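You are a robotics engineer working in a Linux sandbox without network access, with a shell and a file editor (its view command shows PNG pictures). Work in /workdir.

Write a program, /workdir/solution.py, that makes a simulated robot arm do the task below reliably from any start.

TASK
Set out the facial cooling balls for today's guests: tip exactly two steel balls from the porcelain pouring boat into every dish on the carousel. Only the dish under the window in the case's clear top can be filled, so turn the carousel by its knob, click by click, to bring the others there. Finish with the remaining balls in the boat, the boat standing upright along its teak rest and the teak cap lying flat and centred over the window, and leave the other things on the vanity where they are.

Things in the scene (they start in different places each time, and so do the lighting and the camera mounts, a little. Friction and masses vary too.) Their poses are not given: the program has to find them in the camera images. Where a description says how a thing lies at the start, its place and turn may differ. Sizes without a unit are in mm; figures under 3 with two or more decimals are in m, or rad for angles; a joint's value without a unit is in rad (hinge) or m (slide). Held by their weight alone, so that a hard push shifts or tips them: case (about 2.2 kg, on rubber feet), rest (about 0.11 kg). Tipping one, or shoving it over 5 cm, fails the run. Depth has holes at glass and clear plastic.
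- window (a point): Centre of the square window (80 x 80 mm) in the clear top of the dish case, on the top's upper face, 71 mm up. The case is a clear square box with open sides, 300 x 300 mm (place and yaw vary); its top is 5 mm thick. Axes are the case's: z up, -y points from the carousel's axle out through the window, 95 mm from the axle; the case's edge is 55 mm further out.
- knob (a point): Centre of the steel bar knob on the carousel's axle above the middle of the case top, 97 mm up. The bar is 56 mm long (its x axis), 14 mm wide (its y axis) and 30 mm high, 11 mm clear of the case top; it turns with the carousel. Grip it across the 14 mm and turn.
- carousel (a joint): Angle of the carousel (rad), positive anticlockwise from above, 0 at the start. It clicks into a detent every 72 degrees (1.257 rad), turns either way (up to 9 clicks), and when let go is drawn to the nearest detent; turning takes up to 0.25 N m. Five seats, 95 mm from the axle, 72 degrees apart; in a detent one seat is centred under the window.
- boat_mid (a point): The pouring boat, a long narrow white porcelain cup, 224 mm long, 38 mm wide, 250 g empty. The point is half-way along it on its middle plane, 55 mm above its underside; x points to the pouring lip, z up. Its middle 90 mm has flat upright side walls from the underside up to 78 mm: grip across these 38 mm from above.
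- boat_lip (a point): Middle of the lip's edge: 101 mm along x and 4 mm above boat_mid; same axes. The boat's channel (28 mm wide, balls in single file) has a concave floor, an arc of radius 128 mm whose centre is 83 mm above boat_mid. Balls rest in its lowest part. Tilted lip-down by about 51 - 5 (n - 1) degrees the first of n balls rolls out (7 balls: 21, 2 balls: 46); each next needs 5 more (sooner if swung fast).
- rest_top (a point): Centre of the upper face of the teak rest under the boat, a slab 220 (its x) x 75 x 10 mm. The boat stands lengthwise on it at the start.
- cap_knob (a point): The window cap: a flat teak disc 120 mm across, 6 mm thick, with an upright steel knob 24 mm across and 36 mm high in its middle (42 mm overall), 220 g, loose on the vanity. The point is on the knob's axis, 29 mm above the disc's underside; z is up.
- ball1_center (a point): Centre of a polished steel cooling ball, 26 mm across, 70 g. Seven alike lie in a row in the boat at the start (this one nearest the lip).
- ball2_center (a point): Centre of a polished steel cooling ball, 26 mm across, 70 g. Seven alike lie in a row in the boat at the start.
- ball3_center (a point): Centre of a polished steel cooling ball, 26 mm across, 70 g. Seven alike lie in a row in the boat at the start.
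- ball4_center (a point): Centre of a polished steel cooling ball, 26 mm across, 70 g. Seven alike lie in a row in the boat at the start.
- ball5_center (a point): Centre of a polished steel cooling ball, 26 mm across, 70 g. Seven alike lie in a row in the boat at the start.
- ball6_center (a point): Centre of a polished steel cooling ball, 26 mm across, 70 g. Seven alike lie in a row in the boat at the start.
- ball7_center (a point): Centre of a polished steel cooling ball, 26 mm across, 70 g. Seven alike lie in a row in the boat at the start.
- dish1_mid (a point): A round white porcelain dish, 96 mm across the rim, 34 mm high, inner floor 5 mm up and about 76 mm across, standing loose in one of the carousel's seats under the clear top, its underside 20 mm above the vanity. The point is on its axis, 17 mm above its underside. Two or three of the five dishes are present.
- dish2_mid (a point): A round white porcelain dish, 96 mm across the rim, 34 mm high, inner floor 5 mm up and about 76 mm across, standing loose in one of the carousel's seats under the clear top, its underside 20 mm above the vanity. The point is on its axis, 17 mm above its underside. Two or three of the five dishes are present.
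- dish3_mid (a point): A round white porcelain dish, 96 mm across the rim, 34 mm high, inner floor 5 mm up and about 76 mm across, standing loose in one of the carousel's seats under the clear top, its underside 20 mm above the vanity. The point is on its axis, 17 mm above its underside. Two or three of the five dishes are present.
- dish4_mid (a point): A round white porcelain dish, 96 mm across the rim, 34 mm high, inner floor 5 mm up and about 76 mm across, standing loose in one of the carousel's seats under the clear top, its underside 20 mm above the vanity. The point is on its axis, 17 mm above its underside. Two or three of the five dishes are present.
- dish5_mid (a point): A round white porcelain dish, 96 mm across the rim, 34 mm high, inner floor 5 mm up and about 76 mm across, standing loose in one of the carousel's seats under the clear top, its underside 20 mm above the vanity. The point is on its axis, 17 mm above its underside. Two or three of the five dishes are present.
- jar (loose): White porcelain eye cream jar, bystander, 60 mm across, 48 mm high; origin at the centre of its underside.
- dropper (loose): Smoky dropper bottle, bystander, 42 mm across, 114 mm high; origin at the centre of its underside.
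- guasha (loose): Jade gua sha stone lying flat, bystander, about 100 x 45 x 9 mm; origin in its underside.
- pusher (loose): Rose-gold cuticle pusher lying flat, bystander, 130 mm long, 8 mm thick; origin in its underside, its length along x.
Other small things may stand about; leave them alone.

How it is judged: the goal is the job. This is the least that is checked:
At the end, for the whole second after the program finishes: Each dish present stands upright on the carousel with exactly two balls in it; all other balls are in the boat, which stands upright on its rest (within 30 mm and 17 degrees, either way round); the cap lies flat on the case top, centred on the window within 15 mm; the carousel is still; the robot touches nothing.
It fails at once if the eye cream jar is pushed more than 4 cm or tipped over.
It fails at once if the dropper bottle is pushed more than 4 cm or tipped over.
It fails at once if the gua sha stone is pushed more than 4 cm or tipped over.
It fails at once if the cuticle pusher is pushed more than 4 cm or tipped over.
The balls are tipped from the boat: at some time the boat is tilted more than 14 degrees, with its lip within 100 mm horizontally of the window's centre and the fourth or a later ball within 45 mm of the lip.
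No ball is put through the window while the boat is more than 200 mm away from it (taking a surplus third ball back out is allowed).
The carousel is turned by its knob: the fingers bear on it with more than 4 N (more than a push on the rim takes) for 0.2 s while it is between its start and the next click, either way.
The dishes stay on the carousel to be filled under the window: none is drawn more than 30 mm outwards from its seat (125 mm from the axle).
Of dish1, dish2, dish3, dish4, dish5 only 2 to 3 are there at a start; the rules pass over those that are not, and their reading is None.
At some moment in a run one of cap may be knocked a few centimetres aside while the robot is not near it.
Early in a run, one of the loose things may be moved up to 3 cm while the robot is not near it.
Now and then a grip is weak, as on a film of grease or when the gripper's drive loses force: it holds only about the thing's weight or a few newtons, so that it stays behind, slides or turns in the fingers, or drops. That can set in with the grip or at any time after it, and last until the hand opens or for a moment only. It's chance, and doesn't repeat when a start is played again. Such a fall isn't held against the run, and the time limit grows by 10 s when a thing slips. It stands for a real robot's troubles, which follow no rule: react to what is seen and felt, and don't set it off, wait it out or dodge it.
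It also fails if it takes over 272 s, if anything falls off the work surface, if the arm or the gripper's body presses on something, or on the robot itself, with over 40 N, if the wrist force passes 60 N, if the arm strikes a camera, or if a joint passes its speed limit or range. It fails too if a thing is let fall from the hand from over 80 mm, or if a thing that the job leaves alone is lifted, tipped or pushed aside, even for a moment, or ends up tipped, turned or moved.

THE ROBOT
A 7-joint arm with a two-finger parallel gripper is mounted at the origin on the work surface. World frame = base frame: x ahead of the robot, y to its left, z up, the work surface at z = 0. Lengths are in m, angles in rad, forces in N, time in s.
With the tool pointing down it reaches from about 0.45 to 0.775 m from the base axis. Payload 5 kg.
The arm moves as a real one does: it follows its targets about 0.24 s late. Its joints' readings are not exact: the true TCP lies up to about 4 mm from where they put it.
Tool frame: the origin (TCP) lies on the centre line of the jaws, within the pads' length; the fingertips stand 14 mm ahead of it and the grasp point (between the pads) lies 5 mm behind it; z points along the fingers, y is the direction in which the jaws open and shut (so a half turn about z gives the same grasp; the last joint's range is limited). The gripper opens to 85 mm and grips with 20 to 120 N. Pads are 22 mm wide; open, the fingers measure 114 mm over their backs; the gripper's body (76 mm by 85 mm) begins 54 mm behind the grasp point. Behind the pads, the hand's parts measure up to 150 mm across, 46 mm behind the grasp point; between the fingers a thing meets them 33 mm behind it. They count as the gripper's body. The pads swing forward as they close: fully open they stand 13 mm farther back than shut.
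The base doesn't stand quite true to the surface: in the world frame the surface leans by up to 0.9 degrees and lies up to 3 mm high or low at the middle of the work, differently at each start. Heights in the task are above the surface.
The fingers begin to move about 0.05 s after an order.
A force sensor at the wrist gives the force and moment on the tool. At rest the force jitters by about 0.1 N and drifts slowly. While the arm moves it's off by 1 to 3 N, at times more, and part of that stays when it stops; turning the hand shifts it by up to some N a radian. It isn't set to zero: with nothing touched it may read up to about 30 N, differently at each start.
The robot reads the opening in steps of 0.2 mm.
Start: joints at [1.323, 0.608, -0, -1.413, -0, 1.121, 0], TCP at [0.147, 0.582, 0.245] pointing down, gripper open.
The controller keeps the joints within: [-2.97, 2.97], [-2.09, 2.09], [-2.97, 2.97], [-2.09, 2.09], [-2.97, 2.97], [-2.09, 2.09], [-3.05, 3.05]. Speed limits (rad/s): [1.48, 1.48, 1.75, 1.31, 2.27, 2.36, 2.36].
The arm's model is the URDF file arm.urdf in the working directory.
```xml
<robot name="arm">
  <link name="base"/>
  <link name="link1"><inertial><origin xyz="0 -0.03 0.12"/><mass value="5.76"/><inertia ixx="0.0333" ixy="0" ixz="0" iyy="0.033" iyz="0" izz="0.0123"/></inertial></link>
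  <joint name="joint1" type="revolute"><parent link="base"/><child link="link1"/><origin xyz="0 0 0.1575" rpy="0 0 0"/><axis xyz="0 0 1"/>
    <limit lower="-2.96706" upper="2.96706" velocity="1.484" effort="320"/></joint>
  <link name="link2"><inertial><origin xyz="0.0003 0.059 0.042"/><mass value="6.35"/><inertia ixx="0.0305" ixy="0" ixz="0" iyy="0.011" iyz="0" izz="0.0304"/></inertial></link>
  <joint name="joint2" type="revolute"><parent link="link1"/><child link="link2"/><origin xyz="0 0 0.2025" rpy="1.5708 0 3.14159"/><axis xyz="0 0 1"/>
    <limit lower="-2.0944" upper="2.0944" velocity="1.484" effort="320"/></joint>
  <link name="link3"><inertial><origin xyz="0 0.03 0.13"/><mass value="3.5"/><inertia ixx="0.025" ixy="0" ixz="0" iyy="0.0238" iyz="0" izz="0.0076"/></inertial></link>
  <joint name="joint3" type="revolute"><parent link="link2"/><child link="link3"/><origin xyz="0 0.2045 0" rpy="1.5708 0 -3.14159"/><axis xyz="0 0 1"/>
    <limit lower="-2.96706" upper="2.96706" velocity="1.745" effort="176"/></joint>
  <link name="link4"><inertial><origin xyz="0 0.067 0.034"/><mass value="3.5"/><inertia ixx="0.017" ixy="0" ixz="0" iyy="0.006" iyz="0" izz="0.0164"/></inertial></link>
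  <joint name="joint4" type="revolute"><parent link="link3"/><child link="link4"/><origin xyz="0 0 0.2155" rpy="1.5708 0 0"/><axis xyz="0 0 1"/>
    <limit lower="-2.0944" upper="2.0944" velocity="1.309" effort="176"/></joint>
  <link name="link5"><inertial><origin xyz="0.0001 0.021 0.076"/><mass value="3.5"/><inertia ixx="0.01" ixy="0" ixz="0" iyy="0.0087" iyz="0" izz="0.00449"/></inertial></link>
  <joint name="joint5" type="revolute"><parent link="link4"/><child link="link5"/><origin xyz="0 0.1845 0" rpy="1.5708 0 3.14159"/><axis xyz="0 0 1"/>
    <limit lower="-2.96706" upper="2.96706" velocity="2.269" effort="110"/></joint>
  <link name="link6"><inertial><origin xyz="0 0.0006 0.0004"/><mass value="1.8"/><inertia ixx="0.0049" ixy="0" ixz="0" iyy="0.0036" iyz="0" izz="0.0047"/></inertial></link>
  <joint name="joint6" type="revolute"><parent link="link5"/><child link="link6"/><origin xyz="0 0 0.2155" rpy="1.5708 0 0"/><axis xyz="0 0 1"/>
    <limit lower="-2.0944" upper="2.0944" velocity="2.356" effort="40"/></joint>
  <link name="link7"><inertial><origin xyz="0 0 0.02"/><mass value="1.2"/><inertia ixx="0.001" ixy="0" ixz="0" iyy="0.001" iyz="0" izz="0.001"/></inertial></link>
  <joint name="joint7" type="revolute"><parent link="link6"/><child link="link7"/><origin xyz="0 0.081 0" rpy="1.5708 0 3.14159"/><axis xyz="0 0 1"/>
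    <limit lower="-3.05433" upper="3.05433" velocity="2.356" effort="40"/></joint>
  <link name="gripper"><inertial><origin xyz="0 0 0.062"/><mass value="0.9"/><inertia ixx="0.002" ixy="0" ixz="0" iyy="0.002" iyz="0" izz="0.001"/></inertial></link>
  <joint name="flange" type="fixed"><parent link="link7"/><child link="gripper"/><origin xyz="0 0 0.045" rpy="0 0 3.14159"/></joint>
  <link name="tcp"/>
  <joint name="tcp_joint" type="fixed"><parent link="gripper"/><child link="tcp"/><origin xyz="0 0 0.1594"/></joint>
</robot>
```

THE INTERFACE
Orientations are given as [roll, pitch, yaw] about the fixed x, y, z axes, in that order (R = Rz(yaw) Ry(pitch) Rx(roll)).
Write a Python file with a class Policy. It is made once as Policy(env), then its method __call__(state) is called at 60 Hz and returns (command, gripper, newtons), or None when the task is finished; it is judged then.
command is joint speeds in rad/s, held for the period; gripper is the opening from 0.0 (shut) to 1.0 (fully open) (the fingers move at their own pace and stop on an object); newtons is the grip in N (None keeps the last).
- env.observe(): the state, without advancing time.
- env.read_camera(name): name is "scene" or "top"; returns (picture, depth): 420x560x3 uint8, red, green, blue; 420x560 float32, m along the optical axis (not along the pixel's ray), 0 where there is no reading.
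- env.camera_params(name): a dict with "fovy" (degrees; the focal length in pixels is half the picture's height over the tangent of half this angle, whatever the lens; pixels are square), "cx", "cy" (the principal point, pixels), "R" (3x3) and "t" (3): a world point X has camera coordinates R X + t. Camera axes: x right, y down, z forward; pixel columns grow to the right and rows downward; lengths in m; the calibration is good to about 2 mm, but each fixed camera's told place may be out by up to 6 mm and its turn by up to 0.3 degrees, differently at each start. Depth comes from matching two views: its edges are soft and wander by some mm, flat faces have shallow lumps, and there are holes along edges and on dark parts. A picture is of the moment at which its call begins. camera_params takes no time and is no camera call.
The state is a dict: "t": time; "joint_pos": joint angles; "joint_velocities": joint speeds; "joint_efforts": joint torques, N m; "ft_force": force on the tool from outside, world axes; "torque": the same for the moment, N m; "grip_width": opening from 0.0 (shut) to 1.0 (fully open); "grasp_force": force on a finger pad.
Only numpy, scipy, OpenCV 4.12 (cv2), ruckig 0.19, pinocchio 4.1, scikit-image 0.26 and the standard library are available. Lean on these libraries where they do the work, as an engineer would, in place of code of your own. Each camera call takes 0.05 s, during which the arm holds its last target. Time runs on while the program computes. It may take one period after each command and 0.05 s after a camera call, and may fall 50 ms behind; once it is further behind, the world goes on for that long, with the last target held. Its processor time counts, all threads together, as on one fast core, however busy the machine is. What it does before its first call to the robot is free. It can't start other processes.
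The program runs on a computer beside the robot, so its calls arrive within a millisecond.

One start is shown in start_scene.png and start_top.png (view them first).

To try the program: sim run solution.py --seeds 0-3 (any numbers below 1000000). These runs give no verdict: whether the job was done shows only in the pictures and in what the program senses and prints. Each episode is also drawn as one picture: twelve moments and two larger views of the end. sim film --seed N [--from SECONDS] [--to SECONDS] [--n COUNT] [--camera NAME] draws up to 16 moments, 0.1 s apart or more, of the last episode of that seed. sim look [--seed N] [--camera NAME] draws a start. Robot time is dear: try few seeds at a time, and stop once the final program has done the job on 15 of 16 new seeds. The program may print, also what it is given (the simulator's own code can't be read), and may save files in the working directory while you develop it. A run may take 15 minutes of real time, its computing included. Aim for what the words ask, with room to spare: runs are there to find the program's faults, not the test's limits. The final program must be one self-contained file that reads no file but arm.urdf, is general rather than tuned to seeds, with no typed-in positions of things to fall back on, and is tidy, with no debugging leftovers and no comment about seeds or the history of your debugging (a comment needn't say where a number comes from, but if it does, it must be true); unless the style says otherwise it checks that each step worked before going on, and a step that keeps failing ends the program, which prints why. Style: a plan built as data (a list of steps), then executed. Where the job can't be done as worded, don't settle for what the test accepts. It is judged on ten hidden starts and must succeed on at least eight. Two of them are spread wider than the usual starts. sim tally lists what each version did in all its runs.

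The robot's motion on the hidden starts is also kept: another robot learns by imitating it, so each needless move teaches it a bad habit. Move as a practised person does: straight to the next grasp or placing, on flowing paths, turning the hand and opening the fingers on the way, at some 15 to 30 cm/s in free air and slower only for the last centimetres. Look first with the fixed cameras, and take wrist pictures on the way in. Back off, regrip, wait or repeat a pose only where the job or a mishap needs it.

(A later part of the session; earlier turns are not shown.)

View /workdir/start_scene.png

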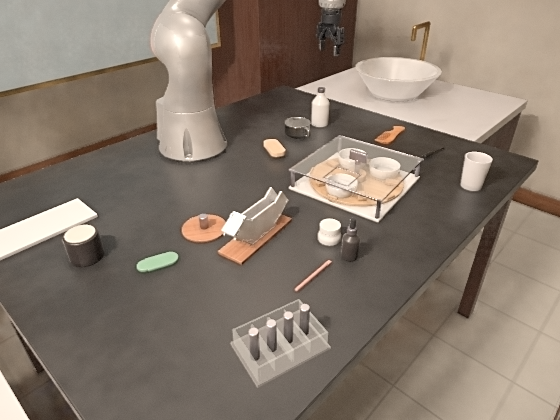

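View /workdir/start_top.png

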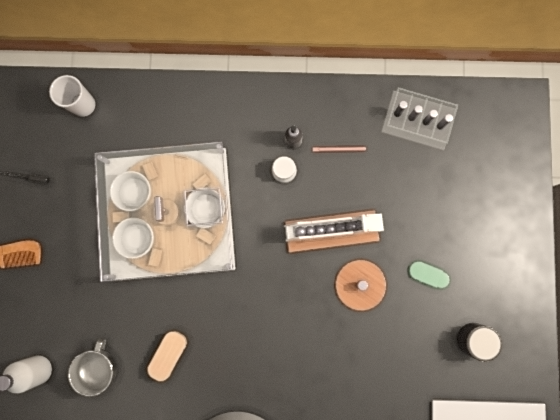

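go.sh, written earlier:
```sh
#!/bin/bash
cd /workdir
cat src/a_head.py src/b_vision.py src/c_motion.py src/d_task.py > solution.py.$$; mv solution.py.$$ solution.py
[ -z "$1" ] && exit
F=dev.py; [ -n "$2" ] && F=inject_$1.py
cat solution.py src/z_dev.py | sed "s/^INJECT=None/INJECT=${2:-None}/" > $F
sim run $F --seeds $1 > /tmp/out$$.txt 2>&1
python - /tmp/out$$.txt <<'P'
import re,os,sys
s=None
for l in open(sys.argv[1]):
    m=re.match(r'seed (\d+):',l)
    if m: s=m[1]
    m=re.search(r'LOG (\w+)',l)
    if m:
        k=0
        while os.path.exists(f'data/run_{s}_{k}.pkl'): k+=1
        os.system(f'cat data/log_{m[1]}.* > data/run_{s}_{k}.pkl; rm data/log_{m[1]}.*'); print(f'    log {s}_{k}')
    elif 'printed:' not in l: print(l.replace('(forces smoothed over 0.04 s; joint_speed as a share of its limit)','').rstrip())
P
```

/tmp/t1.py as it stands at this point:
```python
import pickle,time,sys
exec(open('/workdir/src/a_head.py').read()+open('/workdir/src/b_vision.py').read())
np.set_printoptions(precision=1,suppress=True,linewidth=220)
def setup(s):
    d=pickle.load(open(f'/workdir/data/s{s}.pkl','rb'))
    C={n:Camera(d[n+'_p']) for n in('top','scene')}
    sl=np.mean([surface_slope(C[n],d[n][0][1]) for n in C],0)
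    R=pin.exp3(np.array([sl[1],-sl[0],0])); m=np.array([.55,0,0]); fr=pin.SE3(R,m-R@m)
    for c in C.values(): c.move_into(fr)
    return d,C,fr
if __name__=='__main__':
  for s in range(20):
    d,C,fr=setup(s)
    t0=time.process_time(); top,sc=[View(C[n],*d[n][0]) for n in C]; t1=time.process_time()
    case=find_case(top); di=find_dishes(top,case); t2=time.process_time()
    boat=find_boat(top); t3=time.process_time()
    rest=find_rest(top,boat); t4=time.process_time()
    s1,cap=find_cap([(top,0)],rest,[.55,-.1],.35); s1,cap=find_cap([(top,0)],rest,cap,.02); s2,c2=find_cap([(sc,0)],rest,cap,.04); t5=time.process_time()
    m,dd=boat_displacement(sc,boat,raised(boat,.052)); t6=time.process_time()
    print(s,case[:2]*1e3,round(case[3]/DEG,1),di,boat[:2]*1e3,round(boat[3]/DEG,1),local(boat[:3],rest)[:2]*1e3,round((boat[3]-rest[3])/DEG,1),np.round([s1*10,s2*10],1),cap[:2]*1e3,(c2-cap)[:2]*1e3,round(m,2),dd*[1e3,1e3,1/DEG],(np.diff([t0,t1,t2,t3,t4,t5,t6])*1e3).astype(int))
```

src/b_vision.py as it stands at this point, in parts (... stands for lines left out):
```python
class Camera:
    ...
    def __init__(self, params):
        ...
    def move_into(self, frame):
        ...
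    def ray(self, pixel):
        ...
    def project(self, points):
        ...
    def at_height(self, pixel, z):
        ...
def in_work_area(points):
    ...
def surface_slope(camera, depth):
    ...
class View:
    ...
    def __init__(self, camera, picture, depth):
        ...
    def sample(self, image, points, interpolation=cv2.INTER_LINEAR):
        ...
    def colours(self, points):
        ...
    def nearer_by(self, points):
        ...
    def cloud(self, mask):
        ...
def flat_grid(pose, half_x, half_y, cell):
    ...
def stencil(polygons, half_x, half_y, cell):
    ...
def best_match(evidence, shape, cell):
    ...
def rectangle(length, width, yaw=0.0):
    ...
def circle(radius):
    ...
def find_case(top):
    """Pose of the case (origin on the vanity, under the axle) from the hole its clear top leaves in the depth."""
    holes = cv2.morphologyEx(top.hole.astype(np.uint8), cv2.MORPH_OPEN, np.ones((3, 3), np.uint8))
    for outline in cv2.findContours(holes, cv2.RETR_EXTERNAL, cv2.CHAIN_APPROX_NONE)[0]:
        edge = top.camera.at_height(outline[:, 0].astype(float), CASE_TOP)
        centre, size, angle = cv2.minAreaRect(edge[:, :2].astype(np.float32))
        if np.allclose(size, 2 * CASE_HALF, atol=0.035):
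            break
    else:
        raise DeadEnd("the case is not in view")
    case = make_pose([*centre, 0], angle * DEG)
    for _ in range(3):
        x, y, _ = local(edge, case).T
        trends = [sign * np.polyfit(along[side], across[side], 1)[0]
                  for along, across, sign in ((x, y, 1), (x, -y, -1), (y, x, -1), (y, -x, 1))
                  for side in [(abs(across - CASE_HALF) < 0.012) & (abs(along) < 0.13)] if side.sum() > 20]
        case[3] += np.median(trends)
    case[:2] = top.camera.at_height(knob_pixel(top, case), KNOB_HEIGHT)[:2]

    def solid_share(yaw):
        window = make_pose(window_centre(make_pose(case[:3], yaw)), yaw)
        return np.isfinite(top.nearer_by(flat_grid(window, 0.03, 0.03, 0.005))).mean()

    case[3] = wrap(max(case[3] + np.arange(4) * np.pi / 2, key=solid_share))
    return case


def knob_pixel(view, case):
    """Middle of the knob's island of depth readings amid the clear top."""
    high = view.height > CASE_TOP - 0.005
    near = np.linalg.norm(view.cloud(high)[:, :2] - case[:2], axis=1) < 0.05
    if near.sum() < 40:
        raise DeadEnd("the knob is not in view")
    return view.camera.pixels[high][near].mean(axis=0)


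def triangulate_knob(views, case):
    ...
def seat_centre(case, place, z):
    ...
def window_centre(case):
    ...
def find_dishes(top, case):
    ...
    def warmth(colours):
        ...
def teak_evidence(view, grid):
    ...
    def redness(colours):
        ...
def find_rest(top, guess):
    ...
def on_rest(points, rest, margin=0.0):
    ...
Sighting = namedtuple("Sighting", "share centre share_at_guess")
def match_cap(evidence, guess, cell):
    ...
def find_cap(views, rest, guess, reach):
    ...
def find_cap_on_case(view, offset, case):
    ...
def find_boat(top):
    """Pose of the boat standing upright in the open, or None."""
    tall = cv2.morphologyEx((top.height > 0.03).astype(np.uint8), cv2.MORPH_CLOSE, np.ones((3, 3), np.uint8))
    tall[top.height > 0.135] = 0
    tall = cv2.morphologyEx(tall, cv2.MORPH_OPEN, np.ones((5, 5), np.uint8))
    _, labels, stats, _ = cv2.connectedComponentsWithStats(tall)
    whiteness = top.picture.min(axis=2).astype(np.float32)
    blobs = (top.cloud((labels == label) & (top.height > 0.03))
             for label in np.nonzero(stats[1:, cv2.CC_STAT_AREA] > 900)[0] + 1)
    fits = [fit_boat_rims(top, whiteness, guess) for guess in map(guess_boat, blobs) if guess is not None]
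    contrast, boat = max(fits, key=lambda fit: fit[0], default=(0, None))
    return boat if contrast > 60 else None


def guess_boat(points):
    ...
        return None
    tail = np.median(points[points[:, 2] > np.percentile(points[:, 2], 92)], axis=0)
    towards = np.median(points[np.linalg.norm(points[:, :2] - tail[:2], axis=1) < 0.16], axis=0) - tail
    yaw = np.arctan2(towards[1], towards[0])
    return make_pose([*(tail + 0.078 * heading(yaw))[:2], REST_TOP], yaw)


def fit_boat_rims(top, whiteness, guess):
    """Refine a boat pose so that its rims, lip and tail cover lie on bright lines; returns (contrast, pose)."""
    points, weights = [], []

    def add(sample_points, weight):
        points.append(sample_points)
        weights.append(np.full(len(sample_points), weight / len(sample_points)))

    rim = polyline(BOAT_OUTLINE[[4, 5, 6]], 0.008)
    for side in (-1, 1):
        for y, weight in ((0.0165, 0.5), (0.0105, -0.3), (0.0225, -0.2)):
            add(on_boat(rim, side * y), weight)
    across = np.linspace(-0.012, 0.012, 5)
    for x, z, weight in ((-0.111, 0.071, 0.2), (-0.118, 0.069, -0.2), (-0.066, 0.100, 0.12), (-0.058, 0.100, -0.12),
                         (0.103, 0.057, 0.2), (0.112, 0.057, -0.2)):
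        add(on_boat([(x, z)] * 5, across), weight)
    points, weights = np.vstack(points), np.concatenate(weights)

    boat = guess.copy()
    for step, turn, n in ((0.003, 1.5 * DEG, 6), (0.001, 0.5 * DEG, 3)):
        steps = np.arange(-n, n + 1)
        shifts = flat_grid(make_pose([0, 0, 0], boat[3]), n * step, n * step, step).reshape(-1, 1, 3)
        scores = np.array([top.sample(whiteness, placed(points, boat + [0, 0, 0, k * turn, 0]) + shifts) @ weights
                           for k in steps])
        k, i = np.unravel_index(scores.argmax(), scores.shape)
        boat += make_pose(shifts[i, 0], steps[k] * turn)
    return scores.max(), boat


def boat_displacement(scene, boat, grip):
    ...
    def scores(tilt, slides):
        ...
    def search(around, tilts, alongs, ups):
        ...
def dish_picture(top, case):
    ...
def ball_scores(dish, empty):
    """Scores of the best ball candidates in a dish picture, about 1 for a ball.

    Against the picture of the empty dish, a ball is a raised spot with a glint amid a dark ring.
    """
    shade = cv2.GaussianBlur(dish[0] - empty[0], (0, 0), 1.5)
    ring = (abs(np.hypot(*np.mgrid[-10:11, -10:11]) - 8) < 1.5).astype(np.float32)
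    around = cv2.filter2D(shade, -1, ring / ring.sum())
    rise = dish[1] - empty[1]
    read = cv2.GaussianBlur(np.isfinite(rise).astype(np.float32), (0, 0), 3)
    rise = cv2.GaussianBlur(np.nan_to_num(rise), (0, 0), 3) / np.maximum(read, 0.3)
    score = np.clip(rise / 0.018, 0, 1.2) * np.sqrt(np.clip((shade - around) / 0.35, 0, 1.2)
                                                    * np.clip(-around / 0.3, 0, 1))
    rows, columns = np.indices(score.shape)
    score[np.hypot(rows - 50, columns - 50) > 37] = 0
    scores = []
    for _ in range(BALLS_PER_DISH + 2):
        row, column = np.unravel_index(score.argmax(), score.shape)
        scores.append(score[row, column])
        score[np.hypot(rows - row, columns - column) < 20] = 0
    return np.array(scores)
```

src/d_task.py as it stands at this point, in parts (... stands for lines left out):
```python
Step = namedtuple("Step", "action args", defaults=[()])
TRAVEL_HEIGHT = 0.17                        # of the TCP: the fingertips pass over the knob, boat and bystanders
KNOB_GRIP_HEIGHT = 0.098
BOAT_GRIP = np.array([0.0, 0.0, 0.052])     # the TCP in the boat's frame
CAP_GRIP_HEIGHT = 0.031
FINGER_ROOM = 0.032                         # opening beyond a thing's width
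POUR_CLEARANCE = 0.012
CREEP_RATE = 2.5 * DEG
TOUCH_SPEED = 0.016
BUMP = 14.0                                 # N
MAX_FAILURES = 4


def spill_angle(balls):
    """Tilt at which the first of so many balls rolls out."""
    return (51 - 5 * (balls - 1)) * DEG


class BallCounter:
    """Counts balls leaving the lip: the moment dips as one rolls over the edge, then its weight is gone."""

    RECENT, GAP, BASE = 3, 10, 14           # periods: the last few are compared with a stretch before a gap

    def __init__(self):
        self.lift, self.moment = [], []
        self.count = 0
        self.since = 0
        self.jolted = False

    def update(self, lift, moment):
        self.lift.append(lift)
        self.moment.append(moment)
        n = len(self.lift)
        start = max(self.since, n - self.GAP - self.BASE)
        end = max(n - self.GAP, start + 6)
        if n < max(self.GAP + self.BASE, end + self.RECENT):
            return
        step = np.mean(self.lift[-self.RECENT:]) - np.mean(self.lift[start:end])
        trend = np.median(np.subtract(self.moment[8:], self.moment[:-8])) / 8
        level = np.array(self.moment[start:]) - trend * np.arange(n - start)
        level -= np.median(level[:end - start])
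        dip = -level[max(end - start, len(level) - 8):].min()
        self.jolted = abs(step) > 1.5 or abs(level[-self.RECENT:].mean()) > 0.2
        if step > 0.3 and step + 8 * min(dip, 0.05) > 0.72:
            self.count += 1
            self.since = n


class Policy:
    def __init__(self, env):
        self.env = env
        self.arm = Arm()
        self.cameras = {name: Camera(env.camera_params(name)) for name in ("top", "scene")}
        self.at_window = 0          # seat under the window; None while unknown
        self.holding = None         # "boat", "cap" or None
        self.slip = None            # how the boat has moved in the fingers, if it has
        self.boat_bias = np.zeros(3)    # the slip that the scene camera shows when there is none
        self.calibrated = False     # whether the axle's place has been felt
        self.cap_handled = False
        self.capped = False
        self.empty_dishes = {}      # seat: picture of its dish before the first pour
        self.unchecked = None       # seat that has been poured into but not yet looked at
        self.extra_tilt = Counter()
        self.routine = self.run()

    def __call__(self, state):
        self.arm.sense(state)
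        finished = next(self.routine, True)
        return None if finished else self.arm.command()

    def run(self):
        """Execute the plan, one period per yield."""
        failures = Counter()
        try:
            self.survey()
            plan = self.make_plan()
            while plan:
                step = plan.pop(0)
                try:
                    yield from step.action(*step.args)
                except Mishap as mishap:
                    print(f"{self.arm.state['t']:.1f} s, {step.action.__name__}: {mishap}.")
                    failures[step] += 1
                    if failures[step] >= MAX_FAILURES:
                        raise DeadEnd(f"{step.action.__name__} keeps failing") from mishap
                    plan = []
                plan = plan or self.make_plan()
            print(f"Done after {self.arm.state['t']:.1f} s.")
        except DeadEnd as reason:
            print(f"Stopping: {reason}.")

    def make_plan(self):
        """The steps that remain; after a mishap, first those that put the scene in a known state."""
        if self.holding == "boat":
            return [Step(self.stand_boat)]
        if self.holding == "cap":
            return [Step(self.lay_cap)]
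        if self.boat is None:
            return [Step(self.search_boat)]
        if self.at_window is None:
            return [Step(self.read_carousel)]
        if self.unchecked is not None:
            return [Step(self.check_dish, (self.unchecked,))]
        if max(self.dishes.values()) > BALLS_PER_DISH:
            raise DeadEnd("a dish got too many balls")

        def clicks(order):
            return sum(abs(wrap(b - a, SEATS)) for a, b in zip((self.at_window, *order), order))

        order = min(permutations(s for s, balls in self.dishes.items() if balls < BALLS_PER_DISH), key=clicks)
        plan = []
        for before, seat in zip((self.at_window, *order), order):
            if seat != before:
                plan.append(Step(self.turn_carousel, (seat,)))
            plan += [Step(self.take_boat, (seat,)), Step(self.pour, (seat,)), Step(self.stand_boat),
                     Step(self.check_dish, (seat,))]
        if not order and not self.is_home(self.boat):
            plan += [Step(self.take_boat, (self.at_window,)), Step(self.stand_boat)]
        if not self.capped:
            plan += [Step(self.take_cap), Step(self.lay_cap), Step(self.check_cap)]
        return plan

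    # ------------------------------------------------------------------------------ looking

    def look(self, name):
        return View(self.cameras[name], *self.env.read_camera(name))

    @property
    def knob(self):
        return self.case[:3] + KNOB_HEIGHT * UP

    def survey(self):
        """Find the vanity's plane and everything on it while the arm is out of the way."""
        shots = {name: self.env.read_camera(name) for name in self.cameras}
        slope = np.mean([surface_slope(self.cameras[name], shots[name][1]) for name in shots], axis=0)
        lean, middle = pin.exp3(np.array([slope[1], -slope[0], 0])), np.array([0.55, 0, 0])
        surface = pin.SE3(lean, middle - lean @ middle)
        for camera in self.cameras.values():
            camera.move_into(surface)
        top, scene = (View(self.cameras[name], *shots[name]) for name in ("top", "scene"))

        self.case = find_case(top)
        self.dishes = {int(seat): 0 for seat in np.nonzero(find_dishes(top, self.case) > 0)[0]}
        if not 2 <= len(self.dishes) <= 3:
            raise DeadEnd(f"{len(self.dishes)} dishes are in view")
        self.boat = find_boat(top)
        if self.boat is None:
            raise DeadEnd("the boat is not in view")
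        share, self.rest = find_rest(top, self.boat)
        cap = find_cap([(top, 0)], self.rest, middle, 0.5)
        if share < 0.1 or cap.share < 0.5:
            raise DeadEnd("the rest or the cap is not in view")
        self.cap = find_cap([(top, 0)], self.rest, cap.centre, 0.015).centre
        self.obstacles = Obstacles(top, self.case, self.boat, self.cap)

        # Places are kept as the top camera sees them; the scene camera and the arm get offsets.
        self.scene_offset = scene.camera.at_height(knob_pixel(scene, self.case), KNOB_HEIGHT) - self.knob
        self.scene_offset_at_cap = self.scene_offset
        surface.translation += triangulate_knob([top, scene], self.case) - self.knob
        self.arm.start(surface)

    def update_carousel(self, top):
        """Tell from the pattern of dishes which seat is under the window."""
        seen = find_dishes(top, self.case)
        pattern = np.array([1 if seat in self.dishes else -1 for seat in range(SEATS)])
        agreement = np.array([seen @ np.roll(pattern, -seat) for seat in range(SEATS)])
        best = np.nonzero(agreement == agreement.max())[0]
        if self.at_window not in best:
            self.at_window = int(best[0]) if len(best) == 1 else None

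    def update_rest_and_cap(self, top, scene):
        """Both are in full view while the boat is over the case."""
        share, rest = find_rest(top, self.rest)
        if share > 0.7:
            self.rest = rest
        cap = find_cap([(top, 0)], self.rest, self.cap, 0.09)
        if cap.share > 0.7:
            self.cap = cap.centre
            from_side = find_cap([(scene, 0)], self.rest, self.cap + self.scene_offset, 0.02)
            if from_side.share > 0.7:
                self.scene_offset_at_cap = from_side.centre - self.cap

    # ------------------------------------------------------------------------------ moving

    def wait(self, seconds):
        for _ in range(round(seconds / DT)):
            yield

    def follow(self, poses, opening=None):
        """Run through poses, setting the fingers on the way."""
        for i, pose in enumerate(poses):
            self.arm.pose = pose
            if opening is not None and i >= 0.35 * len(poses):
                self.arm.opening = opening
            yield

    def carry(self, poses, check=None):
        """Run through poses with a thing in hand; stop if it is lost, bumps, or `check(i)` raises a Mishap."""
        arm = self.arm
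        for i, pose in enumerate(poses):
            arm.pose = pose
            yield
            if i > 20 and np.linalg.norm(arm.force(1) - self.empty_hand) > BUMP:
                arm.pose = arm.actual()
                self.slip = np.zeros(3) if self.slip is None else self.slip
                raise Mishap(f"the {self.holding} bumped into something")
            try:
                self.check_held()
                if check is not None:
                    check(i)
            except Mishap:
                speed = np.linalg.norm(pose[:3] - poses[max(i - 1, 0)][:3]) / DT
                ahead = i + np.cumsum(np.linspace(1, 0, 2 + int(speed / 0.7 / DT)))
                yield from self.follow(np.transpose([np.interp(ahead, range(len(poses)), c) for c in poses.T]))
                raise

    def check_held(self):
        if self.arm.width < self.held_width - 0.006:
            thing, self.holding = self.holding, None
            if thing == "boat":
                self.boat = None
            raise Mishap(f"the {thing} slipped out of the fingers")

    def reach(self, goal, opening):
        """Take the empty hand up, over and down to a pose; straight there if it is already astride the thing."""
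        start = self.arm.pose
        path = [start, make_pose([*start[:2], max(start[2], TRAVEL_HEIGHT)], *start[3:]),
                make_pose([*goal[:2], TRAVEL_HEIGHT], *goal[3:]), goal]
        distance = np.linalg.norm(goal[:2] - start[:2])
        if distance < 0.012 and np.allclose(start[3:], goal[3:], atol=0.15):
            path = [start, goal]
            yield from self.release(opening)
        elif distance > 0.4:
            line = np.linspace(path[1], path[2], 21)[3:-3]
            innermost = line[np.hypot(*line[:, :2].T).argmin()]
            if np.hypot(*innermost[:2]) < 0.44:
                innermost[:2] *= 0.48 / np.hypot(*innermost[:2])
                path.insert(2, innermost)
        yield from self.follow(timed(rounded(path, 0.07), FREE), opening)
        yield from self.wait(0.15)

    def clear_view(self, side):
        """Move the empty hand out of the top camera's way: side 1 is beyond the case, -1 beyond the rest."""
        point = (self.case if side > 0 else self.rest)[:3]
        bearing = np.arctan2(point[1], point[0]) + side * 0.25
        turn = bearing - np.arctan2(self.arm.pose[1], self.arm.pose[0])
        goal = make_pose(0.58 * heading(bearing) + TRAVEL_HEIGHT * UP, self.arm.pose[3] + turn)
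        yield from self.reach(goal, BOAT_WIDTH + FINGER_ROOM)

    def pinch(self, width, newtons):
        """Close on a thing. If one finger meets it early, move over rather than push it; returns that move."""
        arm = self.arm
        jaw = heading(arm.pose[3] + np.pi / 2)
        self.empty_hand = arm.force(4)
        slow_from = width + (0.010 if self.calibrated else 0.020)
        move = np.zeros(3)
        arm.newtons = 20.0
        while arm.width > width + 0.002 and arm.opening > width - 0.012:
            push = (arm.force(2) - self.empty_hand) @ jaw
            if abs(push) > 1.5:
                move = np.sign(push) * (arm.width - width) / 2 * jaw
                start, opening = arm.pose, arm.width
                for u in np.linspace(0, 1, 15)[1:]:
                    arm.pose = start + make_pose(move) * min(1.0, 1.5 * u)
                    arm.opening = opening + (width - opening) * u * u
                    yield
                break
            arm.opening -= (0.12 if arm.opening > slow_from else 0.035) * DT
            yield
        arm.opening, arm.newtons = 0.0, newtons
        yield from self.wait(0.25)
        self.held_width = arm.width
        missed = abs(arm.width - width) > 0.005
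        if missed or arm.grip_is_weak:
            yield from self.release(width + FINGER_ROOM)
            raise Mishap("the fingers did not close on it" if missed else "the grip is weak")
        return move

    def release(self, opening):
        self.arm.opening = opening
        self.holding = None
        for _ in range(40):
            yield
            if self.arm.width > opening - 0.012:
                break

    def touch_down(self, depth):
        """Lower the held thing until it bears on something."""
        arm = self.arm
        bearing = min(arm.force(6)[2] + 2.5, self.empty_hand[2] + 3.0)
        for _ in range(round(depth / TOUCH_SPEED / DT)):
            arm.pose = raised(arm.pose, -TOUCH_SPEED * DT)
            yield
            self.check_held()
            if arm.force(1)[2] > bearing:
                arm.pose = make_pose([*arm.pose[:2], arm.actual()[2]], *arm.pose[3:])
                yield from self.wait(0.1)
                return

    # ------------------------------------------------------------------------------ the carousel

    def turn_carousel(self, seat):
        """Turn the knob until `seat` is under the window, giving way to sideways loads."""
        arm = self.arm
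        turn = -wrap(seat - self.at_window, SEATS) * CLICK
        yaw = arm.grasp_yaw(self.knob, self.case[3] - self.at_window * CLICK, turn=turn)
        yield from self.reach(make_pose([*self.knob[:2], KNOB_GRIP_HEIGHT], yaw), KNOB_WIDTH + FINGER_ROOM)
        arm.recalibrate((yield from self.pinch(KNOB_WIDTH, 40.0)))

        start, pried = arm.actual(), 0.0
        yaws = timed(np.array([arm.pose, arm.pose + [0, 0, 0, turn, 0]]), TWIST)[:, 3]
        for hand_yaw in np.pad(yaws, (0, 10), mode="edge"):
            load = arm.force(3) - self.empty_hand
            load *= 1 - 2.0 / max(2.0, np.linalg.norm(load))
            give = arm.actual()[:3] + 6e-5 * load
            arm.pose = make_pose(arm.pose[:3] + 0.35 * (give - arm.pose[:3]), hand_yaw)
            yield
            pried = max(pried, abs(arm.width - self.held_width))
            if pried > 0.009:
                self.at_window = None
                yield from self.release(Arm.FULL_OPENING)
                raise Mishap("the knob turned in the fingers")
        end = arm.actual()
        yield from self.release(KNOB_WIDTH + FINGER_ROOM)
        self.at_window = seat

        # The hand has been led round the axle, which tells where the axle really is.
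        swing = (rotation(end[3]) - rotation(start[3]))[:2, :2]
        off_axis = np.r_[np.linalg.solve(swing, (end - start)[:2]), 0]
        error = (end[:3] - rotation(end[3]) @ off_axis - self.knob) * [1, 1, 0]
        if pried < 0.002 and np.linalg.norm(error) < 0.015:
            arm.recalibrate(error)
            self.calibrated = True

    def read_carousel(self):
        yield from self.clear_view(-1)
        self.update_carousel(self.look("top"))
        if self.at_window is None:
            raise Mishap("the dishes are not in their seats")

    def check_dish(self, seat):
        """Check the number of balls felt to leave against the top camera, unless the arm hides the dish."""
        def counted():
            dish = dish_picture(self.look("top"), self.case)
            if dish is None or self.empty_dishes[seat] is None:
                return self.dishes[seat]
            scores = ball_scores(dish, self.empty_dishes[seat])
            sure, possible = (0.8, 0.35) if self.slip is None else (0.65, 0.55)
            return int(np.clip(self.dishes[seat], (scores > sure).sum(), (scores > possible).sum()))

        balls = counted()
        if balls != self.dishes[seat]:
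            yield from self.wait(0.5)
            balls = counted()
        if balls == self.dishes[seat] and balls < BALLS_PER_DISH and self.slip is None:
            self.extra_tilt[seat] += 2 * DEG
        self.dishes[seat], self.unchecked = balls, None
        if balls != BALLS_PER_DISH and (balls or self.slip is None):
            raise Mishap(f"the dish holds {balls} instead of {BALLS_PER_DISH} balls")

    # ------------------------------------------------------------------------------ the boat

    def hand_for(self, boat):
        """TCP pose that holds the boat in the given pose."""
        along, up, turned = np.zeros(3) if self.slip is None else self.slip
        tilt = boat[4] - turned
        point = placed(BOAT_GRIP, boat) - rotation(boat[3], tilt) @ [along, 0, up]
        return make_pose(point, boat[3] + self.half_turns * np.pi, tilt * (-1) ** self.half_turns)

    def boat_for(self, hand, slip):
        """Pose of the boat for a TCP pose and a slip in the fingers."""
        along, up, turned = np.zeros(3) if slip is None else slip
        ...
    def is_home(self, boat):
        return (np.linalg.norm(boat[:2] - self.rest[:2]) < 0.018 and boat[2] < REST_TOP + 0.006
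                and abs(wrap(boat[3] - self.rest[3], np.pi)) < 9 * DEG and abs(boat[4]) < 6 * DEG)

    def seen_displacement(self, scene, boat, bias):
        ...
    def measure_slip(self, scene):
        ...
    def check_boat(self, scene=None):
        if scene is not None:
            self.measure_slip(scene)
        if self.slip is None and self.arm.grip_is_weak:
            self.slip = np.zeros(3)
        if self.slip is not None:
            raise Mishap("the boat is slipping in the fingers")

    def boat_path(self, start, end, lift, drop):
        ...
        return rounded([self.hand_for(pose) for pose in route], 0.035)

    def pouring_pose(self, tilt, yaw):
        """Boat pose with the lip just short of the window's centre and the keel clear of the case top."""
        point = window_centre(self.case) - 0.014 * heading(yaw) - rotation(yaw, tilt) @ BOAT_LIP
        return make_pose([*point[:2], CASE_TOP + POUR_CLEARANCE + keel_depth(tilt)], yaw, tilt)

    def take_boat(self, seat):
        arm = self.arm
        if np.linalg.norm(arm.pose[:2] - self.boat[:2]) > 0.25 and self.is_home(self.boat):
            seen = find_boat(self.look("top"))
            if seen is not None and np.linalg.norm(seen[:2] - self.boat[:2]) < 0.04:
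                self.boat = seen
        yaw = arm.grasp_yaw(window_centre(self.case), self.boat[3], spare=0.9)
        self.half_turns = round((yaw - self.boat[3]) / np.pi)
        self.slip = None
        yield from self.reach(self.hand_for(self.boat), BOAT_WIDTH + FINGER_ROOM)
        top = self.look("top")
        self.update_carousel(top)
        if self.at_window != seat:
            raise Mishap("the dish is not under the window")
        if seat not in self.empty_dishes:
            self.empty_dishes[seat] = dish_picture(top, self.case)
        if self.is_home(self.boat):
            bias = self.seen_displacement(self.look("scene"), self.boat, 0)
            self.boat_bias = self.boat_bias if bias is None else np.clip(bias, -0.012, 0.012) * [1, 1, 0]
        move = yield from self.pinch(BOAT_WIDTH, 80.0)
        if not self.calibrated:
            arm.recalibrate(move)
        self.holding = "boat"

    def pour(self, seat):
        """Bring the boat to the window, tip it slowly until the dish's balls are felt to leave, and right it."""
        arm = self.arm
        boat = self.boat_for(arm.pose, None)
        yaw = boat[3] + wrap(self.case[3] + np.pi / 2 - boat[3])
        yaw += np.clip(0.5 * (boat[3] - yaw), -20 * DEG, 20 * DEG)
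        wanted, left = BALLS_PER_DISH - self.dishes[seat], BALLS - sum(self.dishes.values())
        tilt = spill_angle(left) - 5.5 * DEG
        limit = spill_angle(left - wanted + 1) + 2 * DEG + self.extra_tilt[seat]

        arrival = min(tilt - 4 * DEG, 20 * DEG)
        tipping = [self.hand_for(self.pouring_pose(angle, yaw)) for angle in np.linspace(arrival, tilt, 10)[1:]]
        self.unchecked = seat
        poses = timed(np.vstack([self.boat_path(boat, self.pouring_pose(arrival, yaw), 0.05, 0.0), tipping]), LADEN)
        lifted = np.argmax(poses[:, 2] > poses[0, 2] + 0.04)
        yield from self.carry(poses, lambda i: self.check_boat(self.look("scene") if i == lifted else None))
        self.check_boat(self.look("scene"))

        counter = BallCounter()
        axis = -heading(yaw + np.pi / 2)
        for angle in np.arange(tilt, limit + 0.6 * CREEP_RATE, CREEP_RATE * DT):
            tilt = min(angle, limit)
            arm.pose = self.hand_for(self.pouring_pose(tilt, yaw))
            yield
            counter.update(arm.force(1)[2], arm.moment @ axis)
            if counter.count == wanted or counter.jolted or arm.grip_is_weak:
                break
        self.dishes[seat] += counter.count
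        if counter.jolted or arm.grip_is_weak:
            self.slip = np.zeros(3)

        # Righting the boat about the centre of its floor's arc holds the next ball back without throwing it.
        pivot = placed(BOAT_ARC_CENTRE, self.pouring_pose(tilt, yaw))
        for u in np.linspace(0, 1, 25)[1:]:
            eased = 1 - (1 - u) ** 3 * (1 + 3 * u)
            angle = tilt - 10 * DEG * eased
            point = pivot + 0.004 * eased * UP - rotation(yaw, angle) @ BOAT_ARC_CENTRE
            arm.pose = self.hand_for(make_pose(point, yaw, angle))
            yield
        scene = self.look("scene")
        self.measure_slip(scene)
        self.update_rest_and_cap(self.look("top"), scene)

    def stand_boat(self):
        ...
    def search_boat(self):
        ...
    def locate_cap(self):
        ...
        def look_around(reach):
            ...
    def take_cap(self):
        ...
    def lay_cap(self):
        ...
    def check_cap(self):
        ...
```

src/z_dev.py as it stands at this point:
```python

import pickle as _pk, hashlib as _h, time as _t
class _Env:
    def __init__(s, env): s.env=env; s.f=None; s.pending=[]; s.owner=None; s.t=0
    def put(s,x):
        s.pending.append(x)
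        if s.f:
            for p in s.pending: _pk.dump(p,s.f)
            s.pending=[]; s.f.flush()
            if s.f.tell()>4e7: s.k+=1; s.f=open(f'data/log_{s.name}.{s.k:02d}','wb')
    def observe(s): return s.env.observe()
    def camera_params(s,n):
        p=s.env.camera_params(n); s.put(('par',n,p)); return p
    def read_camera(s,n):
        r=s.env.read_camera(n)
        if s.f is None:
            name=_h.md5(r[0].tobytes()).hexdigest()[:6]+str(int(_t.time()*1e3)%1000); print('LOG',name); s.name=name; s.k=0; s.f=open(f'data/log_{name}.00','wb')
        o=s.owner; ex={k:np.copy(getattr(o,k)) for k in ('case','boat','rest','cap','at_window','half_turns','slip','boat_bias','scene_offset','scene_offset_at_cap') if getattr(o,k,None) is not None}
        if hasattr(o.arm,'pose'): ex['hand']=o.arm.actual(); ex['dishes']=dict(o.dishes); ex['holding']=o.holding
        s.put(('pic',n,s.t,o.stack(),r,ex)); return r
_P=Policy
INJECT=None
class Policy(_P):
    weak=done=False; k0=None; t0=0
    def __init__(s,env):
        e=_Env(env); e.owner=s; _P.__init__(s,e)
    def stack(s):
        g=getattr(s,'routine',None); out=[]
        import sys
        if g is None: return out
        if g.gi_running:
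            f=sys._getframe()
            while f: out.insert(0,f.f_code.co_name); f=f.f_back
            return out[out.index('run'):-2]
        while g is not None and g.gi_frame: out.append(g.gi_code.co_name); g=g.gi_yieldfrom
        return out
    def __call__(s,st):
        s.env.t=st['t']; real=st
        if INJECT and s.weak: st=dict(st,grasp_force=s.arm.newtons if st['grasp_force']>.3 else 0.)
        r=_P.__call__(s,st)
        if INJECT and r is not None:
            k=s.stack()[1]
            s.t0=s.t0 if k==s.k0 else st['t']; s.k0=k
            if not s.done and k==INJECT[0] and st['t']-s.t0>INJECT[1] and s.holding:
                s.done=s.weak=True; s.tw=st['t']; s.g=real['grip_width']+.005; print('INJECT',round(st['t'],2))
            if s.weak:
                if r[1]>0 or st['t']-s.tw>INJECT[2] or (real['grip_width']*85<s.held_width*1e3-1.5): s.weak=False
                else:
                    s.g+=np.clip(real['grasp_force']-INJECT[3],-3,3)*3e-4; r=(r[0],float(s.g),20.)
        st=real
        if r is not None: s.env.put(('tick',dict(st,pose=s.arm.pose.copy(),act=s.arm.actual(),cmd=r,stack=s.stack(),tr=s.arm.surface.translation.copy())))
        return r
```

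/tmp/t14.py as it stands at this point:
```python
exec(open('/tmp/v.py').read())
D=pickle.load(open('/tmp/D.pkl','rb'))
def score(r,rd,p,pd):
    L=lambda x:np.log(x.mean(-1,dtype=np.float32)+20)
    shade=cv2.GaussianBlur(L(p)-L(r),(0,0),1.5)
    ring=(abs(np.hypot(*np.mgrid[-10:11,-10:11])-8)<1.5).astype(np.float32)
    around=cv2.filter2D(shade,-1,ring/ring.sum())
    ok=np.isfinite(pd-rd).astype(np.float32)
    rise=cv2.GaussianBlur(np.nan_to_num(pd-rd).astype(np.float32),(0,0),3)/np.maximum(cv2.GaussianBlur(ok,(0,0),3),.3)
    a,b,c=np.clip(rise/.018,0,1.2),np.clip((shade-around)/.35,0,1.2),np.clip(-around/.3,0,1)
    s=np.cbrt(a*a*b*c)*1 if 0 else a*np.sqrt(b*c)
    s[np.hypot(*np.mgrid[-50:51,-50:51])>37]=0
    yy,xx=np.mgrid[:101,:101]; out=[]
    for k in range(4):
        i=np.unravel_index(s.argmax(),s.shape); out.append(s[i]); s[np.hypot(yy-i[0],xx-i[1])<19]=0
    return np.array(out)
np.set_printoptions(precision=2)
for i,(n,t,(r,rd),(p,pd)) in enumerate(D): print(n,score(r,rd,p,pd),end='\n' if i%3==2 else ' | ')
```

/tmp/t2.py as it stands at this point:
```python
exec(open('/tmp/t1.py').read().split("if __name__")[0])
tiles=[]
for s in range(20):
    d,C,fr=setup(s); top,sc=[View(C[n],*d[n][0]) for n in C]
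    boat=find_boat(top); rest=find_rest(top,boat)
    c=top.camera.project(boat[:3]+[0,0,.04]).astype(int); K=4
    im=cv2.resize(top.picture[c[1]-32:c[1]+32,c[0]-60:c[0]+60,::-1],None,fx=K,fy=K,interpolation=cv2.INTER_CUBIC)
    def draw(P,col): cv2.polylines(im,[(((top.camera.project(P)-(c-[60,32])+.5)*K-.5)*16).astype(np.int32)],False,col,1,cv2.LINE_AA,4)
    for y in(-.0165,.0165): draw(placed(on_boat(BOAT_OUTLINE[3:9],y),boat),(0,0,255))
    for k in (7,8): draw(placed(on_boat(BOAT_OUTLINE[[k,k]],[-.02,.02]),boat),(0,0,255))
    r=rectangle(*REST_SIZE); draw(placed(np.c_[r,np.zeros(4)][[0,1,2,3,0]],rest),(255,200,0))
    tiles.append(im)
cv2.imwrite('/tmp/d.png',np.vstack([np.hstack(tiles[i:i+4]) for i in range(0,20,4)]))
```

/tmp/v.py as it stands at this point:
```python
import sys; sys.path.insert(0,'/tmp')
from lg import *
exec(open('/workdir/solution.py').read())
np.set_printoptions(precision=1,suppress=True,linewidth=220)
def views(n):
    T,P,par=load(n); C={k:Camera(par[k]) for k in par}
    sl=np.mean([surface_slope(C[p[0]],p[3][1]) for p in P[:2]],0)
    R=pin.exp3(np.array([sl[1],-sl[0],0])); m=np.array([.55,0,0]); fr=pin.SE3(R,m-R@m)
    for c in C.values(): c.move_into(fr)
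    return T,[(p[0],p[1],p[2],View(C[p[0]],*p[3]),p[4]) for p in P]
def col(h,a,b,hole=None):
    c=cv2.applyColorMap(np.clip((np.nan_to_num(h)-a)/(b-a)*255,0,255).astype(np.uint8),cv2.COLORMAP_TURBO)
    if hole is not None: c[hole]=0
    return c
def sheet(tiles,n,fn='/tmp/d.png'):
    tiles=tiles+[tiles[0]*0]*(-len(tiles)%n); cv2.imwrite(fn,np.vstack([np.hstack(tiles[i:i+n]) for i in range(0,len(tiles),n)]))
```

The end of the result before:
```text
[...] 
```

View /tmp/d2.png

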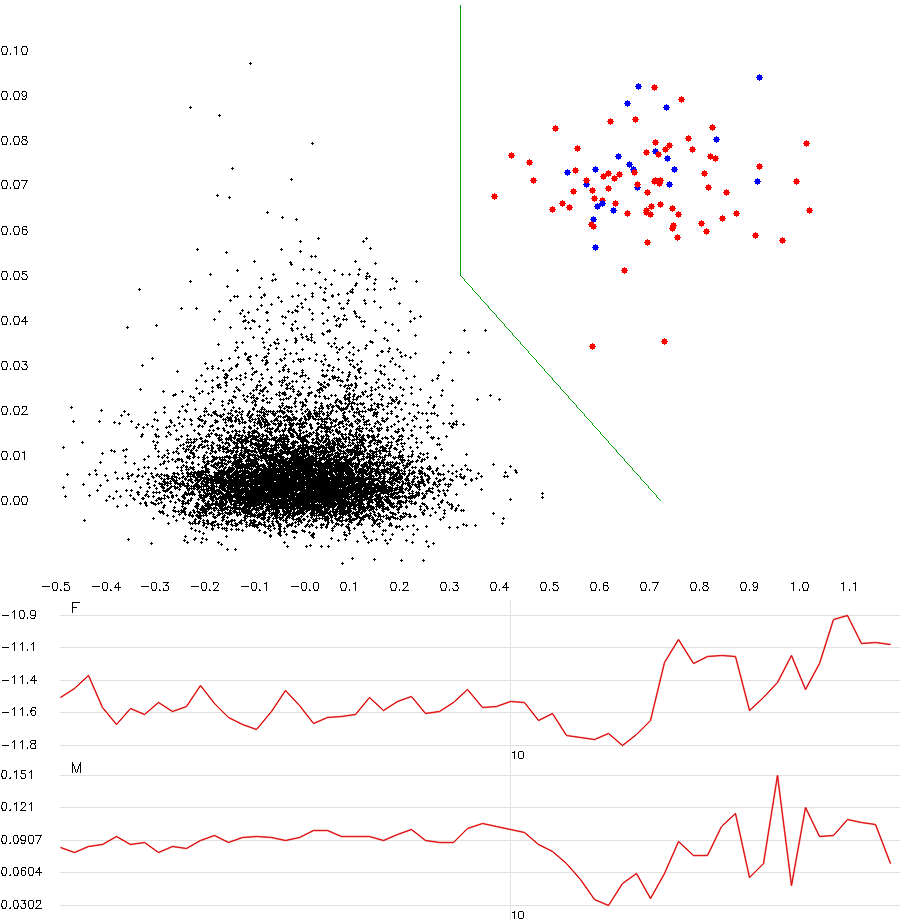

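```bash
cd /workdir/src; cat > /tmp/ed.py <<'E'
class Ed:
    def __init__(s,f): s.f='/workdir/src/'+f; s.s=open(s.f).read()
    def rep(s,a,b): assert a in s.s,a; s.s=s.s.replace(a,b); open(s.f,'w').write(s.s)
    def between(s,a,b,new): i=s.s.index(a); j=s.s.index(b,i); s.s=s.s[:i]+new+s.s[j:]; open(s.f,'w').write(s.s)
E
python - <<'E'
exec(open('/tmp/ed.py').read())
v=Ed('b_vision.py')
v.rep("atol=0.035","atol=0.05")
v.rep("    case[:2] = top.camera.at_height(knob_pixel(top, case), KNOB_HEIGHT)[:2]\n","")
v.rep("    for _ in range(3):\n        x, y","    case[:2] = top.camera.at_height(knob_pixel(top, case), KNOB_HEIGHT)[:2]\n    for _ in range(3):\n        x, y")
v.rep("axis=1) < 0.05\n    if near","axis=1) < 0.06\n    if near")
v.between("    fits = [fit_boat_rims","def fit_boat_rims",'''    best = (60, None)
    for guess in (guess for blob in blobs for guess in guess_boat(blob)):
        best = max(best, fit_boat_rims(top, whiteness, guess), key=lambda fit: fit[0])
        if best[0] > 120:
            break
    return best[1]


def guess_boat(points):
    """Rough boat poses for a blob of depth points, anchored at its highest end, the covered tail."""
    if len(points) < 300 or not in_work_area(points.mean(axis=0)):
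        return []
    size = cv2.minAreaRect(points[:, :2].astype(np.float32))[1]
    if not (0.19 < max(size) < 0.38 and min(size) < 0.2):
        return []
    tail = np.median(points[points[:, 2] > np.percentile(points[:, 2], 92)], axis=0)
    towards = np.median(points[np.linalg.norm(points[:, :2] - tail[:2], axis=1) < 0.16], axis=0) - tail
    yaw = np.arctan2(towards[1], towards[0])
    return [make_pose([*(tail + 0.078 * end * heading(yaw + turn))[:2], REST_TOP], yaw + turn + flip)
            for end, flip in ((1, 0), (1, np.pi)) for turn in (0, -16 * DEG, 16 * DEG)]


'''.replace("0.078 * end *","0.078 *").replace("for end, flip in ((1, 0), (1, np.pi))","for flip in (0, np.pi)"))
v.rep("    ring = (abs(np.hypot(*np.mgrid[-10:11, -10:11]) - 8)","    shade -= np.percentile(shade[15:-15, 15:-15], 70)\n    ring = (abs(np.hypot(*np.mgrid[-10:11, -10:11]) - 8)")
d=Ed('d_task.py')
d.rep("TOUCH_SPEED = 0.016","TOUCH_SPEED = 0.013")
d.rep("before a gap\n","before a gap\n    DEAD_TIME = 18                          # periods after a ball in which the boat still rings\n")
d.rep("if step > 0.3 and step + 8 * min(dip, 0.05) > 0.72:","if n - self.since >= self.DEAD_TIME and step + 8 * min(dip, 0.05) > 0.72:")
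d.rep("end = max(n - self.GAP, start + 6)","end = max(n - self.GAP, start + 8)")
d.rep("                    yield from step.action(*step.args)\n","                    yield from step.action(*step.args)\n                    failures[step] = 0\n")
d.rep("MAX_FAILURES = 4","MAX_FAILURES = 5")
d.rep('''        if self.at_window is None:
            return [Step(self.read''','''        if not self.is_home(self.boat):
            return [Step(self.take_boat), Step(self.stand_boat)]
        if self.at_window is None:
            return [Step(self.read''')
d.between("        if not order and not self.is_home","        if not self.capped","")
d.between("    def take_boat","        move = yield",'''    def take_boat(self, seat=None):
        """Grip the boat; if it is to fill `seat`, first see that this one is under the window."""
        arm = self.arm
        at_home = self.is_home(self.boat)
        if at_home and np.linalg.norm(arm.pose[:2] - self.boat[:2]) > 0.25:
            seen = find_boat(self.look("top"))
            if seen is not None and np.linalg.norm(seen[:2] - self.boat[:2]) < 0.04:
                self.boat = seen
        yaw = arm.grasp_yaw(window_centre(self.case), self.boat[3], spare=0.9)
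        self.half_turns = round((yaw - self.boat[3]) / np.pi)
        self.slip = None
        yield from self.reach(self.hand_for(self.boat), BOAT_WIDTH + FINGER_ROOM)
        if seat is not None:
            top = self.look("top")
            self.update_carousel(top)
            if self.at_window != seat:
                raise Mishap("the dish is not under the window")
            self.empty_dishes.setdefault(seat, dish_picture(top, self.case))
        if at_home:
            bias = self.seen_displacement(self.look("scene"), self.boat, 0)
            self.boat_bias = self.boat_bias if bias is None else np.clip(bias, -0.012, 0.012) * [1, 1, 0]
''')
d.between("        self.unchecked = seat\n","        self.check_boat(self.look(\"scene\"))\n\n        counter",'''        poses = timed(np.vstack([self.boat_path(boat, self.pouring_pose(arrival, yaw), 0.05, 0.0), tipping]), LADEN)
        lifted = np.argmax(poses[:, 2] > poses[0, 2] + 0.04)

        def on_the_way(i):
            if np.linalg.norm(poses[i, :2] - poses[-1, :2]) < 0.07:
                self.unchecked = seat
            self.check_boat(self.look("scene") if i == lifted else None)

        self.felt_clearly = False
        yield from self.carry(poses, on_the_way)
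''')
d.rep('''            self.slip = np.zeros(3)

        # Righting''','''            self.slip = np.zeros(3)

        # Righting''')
d.rep("        self.measure_slip(scene)\n        self.update_rest","        self.measure_slip(scene)\n        self.felt_clearly = self.slip is None\n        self.update_rest")
d.between("    def check_dish","    # ------------------------------------------------------------------------------ the boat",'''    def check_dish(self, seat):
        """Check the number of balls felt to leave against the top camera, unless the arm hides the dish."""
        felt, empty = self.dishes[seat], self.empty_dishes[seat]

        def count():
            dish = dish_picture(self.look("top"), self.case)
            if dish is None or empty is None:
                return None
            scores = ball_scores(dish, empty)
            sure, possible = (0.8, 0.35) if self.felt_clearly else (0.62, 0.55)
            return int(np.clip(felt, (scores > sure).sum(), (scores > possible).sum()))

        balls = count()
        if balls is None and empty is not None and not self.felt_clearly:
            yield from self.clear_view(-1)
            balls = count()
        if balls not in (None, felt):
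            yield from self.wait(0.5)
            balls = count()
        self.dishes[seat] = felt if balls is None else balls
        self.unchecked = None
        if self.felt_clearly and self.dishes[seat] == felt < BALLS_PER_DISH:
            self.extra_tilt[seat] += 2 * DEG
        if self.dishes[seat] != BALLS_PER_DISH:
            raise Mishap(f"the dish holds {self.dishes[seat]} instead of {BALLS_PER_DISH} balls")

''')
d.rep("        self.extra_tilt = Counter()\n","        self.felt_clearly = False   # whether the last pour went without a slip\n        self.extra_tilt = Counter()\n")
d.rep("< 0.018 and boat[2]","< 0.02 and boat[2]")
z=Ed('z_dev.py')
z.rep("and s.holding:","and (s.holding or (k=='turn_carousel' and len(s.stack())==2)):")
E
cd ..; ./go.sh; python /tmp/t15.py | tr '|' '\n' | grep -E "12_|5_0|13_1"; cat > /tmp/t14.py <<'E'
exec(open('/tmp/v.py').read())
D=pickle.load(open('/tmp/D.pkl','rb')); L=lambda x:np.log(x.mean(-1,dtype=np.float32)+20)
S=np.array([ball_scores((L(p),pd.astype(np.float32)),(L(r),rd.astype(np.float32))) for n,t,(r,rd),(p,pd) in D])
np.set_printoptions(precision=2); print(np.sort(S[:,1])[:10],np.sort(S[:,2])[-8:])
exec(open('/tmp/t1.py').read().split("np.set_printoptions")[1].split('\n',1)[1].split("if __name__")[0])
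W=[]
for s in range(20):
    d,C,fr=setup(s); top=View(C['top'],*d['top'][0]); case=find_case(top); b=find_boat(top); print(round(case[3]/DEG,1),round(b[3]/DEG,1),end=' | ')
    w=lambda c:(c[...,0]-c[...,2])/(c.sum(-1)+1)
    W+=[np.median(w(top.colours(flat_grid(make_pose(seat_centre(case,p,.04),case[3]),.024,.024,.004)))-w(top.bare_colour)) for p in range(5)]
np.set_printoptions(precision=3); print(np.sort(W))
E
python /tmp/t14.py
(./go.sh 0 "('pour',0.0,99,3.0)" > /tmp/i0.txt & sleep 2; ./go.sh 1 "('lay_cap',1.2,99,0.5)" > /tmp/i1.txt & sleep 2; ./go.sh 2 "('turn_carousel',3.9,99,0.3)" > /tmp/i2.txt & sleep 2; ./go.sh 18 "('pour',3.8,0.1,2.0)" > /tmp/i3.txt; wait); cat /tmp/i?.txt
```

```text
 ('12_0', 0) [21.5 23.9] [61  4] 
 ('12_0', 1) [30.] [4] 
 ('12_0', 2) [35.6] [91] 
 ('12_1', 0) [21.1] [15] 
 ('12_1', 1) [25.7] [4] 
 ('12_1', 2) [30.2 35.3] [125   4] 
 ('12_1', 3) [40.  46.3] [155   4] 
 ('13_1', 0) [20.9 21.7] [19  1] 
 ('13_1', 1) [29.8 34.7] [122   4] 
 ('13_1', 2) [39.9 46.2] [154   4] 
 ('15_0', 0) [20.9 25.4] [112   4] 
 ('15_0', 1) [29.8 34.7] [121   4] 
 ('5_0', 0) [21.6 22.9] [36  4] 
 ('5_0', 1) [30.4 35.7] [131   4] 
[0.08 0.1  0.76 0.81 0.82 0.83 0.84 0.9  0.92 0.93] [0.24 0.26 0.27 0.3  0.31 0.38 0.46 0.76]
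-22.3 96.8 | 20.7 91.8 | -18.6 80.7 | 4.0 76.4 | -19.4 89.7 | -10.0 95.7 | -5.4 102.7 | -12.4 91.4 | 12.8 80.2 | 12.9 84.4 | -16.3 77.5 | -21.5 89.2 | -14.9 98.4 | -11.0 90.2 | 16.6 106.8 | -20.8 81.8 | -6.9 74.3 | -5.9 86.1 | -19.0 85.3 | -20.0 92.0 | [-0.041 -0.021 -0.021 -0.016 -0.016 -0.015 -0.015 -0.014 -0.014 -0.014 -0.014 -0.014 -0.014 -0.013 -0.013 -0.013 -0.013 -0.012 -0.012 -0.011 -0.011 -0.011 -0.011 -0.01  -0.01  -0.009 -0.009 -0.008 -0.008 -0.008 -0.008
 -0.007 -0.007 -0.006 -0.005 -0.005 -0.005 -0.005 -0.004 -0.004 -0.004 -0.004 -0.004 -0.003 -0.002 -0.002 -0.002 -0.     0.     0.     0.003  0.061  0.066  0.066  0.068  0.069  0.071  0.072  0.072  0.074  0.074  0.075
  0.076  0.077  0.077  0.077  0.078  0.078  0.08   0.081  0.082  0.082  0.083  0.083  0.083  0.084  0.084  0.085  0.085  0.086  0.088  0.089  0.089  0.089  0.09   0.09   0.092  0.094  0.097  0.098  0.103  0.103  0.108
  0.112  0.114  0.116  0.117  0.117  0.119  0.12 ]
seed 0: ran (48.25 s, 0.08 s of it while the program computed)
  peaks : {'wrist_N': 18.24, 'joint_speed': 0.55}
    log 0_0
    INJECT 10.73
    11.0 s, pour: the boat is slipping in the fingers.
    19.8 s, stand_boat: the boat is slipping in the fingers.
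    Done after 46.9 s.
seed 0 drawn, picture: /workdir/pics/film_41_0.png
1 run
seed 1: ran (65.92 s, 0.07 s of it while the program computed)
  peaks : {'wrist_N': 16.38, 'joint_speed': 0.48}
    log 1_0
    48.0 s, lay_cap: the cap slipped out of the fingers.
    INJECT 51.18
    54.7 s, lay_cap: the cap slipped out of the fingers.
    Done after 64.6 s.
seed 1 drawn, picture: /workdir/pics/film_42_1.png
1 run
seed 2: ran (67.86 s, 0.07 s of it while the program computed)
  peaks : {'wrist_N': 16.77, 'joint_speed': 0.59}
    log 2_0
    INJECT 4.28
    20.3 s, check_dish: the dish holds 1 instead of 2 balls.
    42.2 s, pour: the boat is slipping in the fingers.
    Done after 66.5 s.
seed 2 drawn, picture: /workdir/pics/film_43_2.png
1 run
seed 18: ran (55.03 s, 0.05 s of it while the program computed)
  peaks : {'wrist_N': 21.99, 'joint_speed': 0.42}
    log 18_0
    INJECT 13.05
    17.3 s, check_dish: the dish holds 1 instead of 2 balls.
    Done after 53.7 s.
seed 18 drawn, picture: /workdir/pics/film_44_18.png
1 run
```

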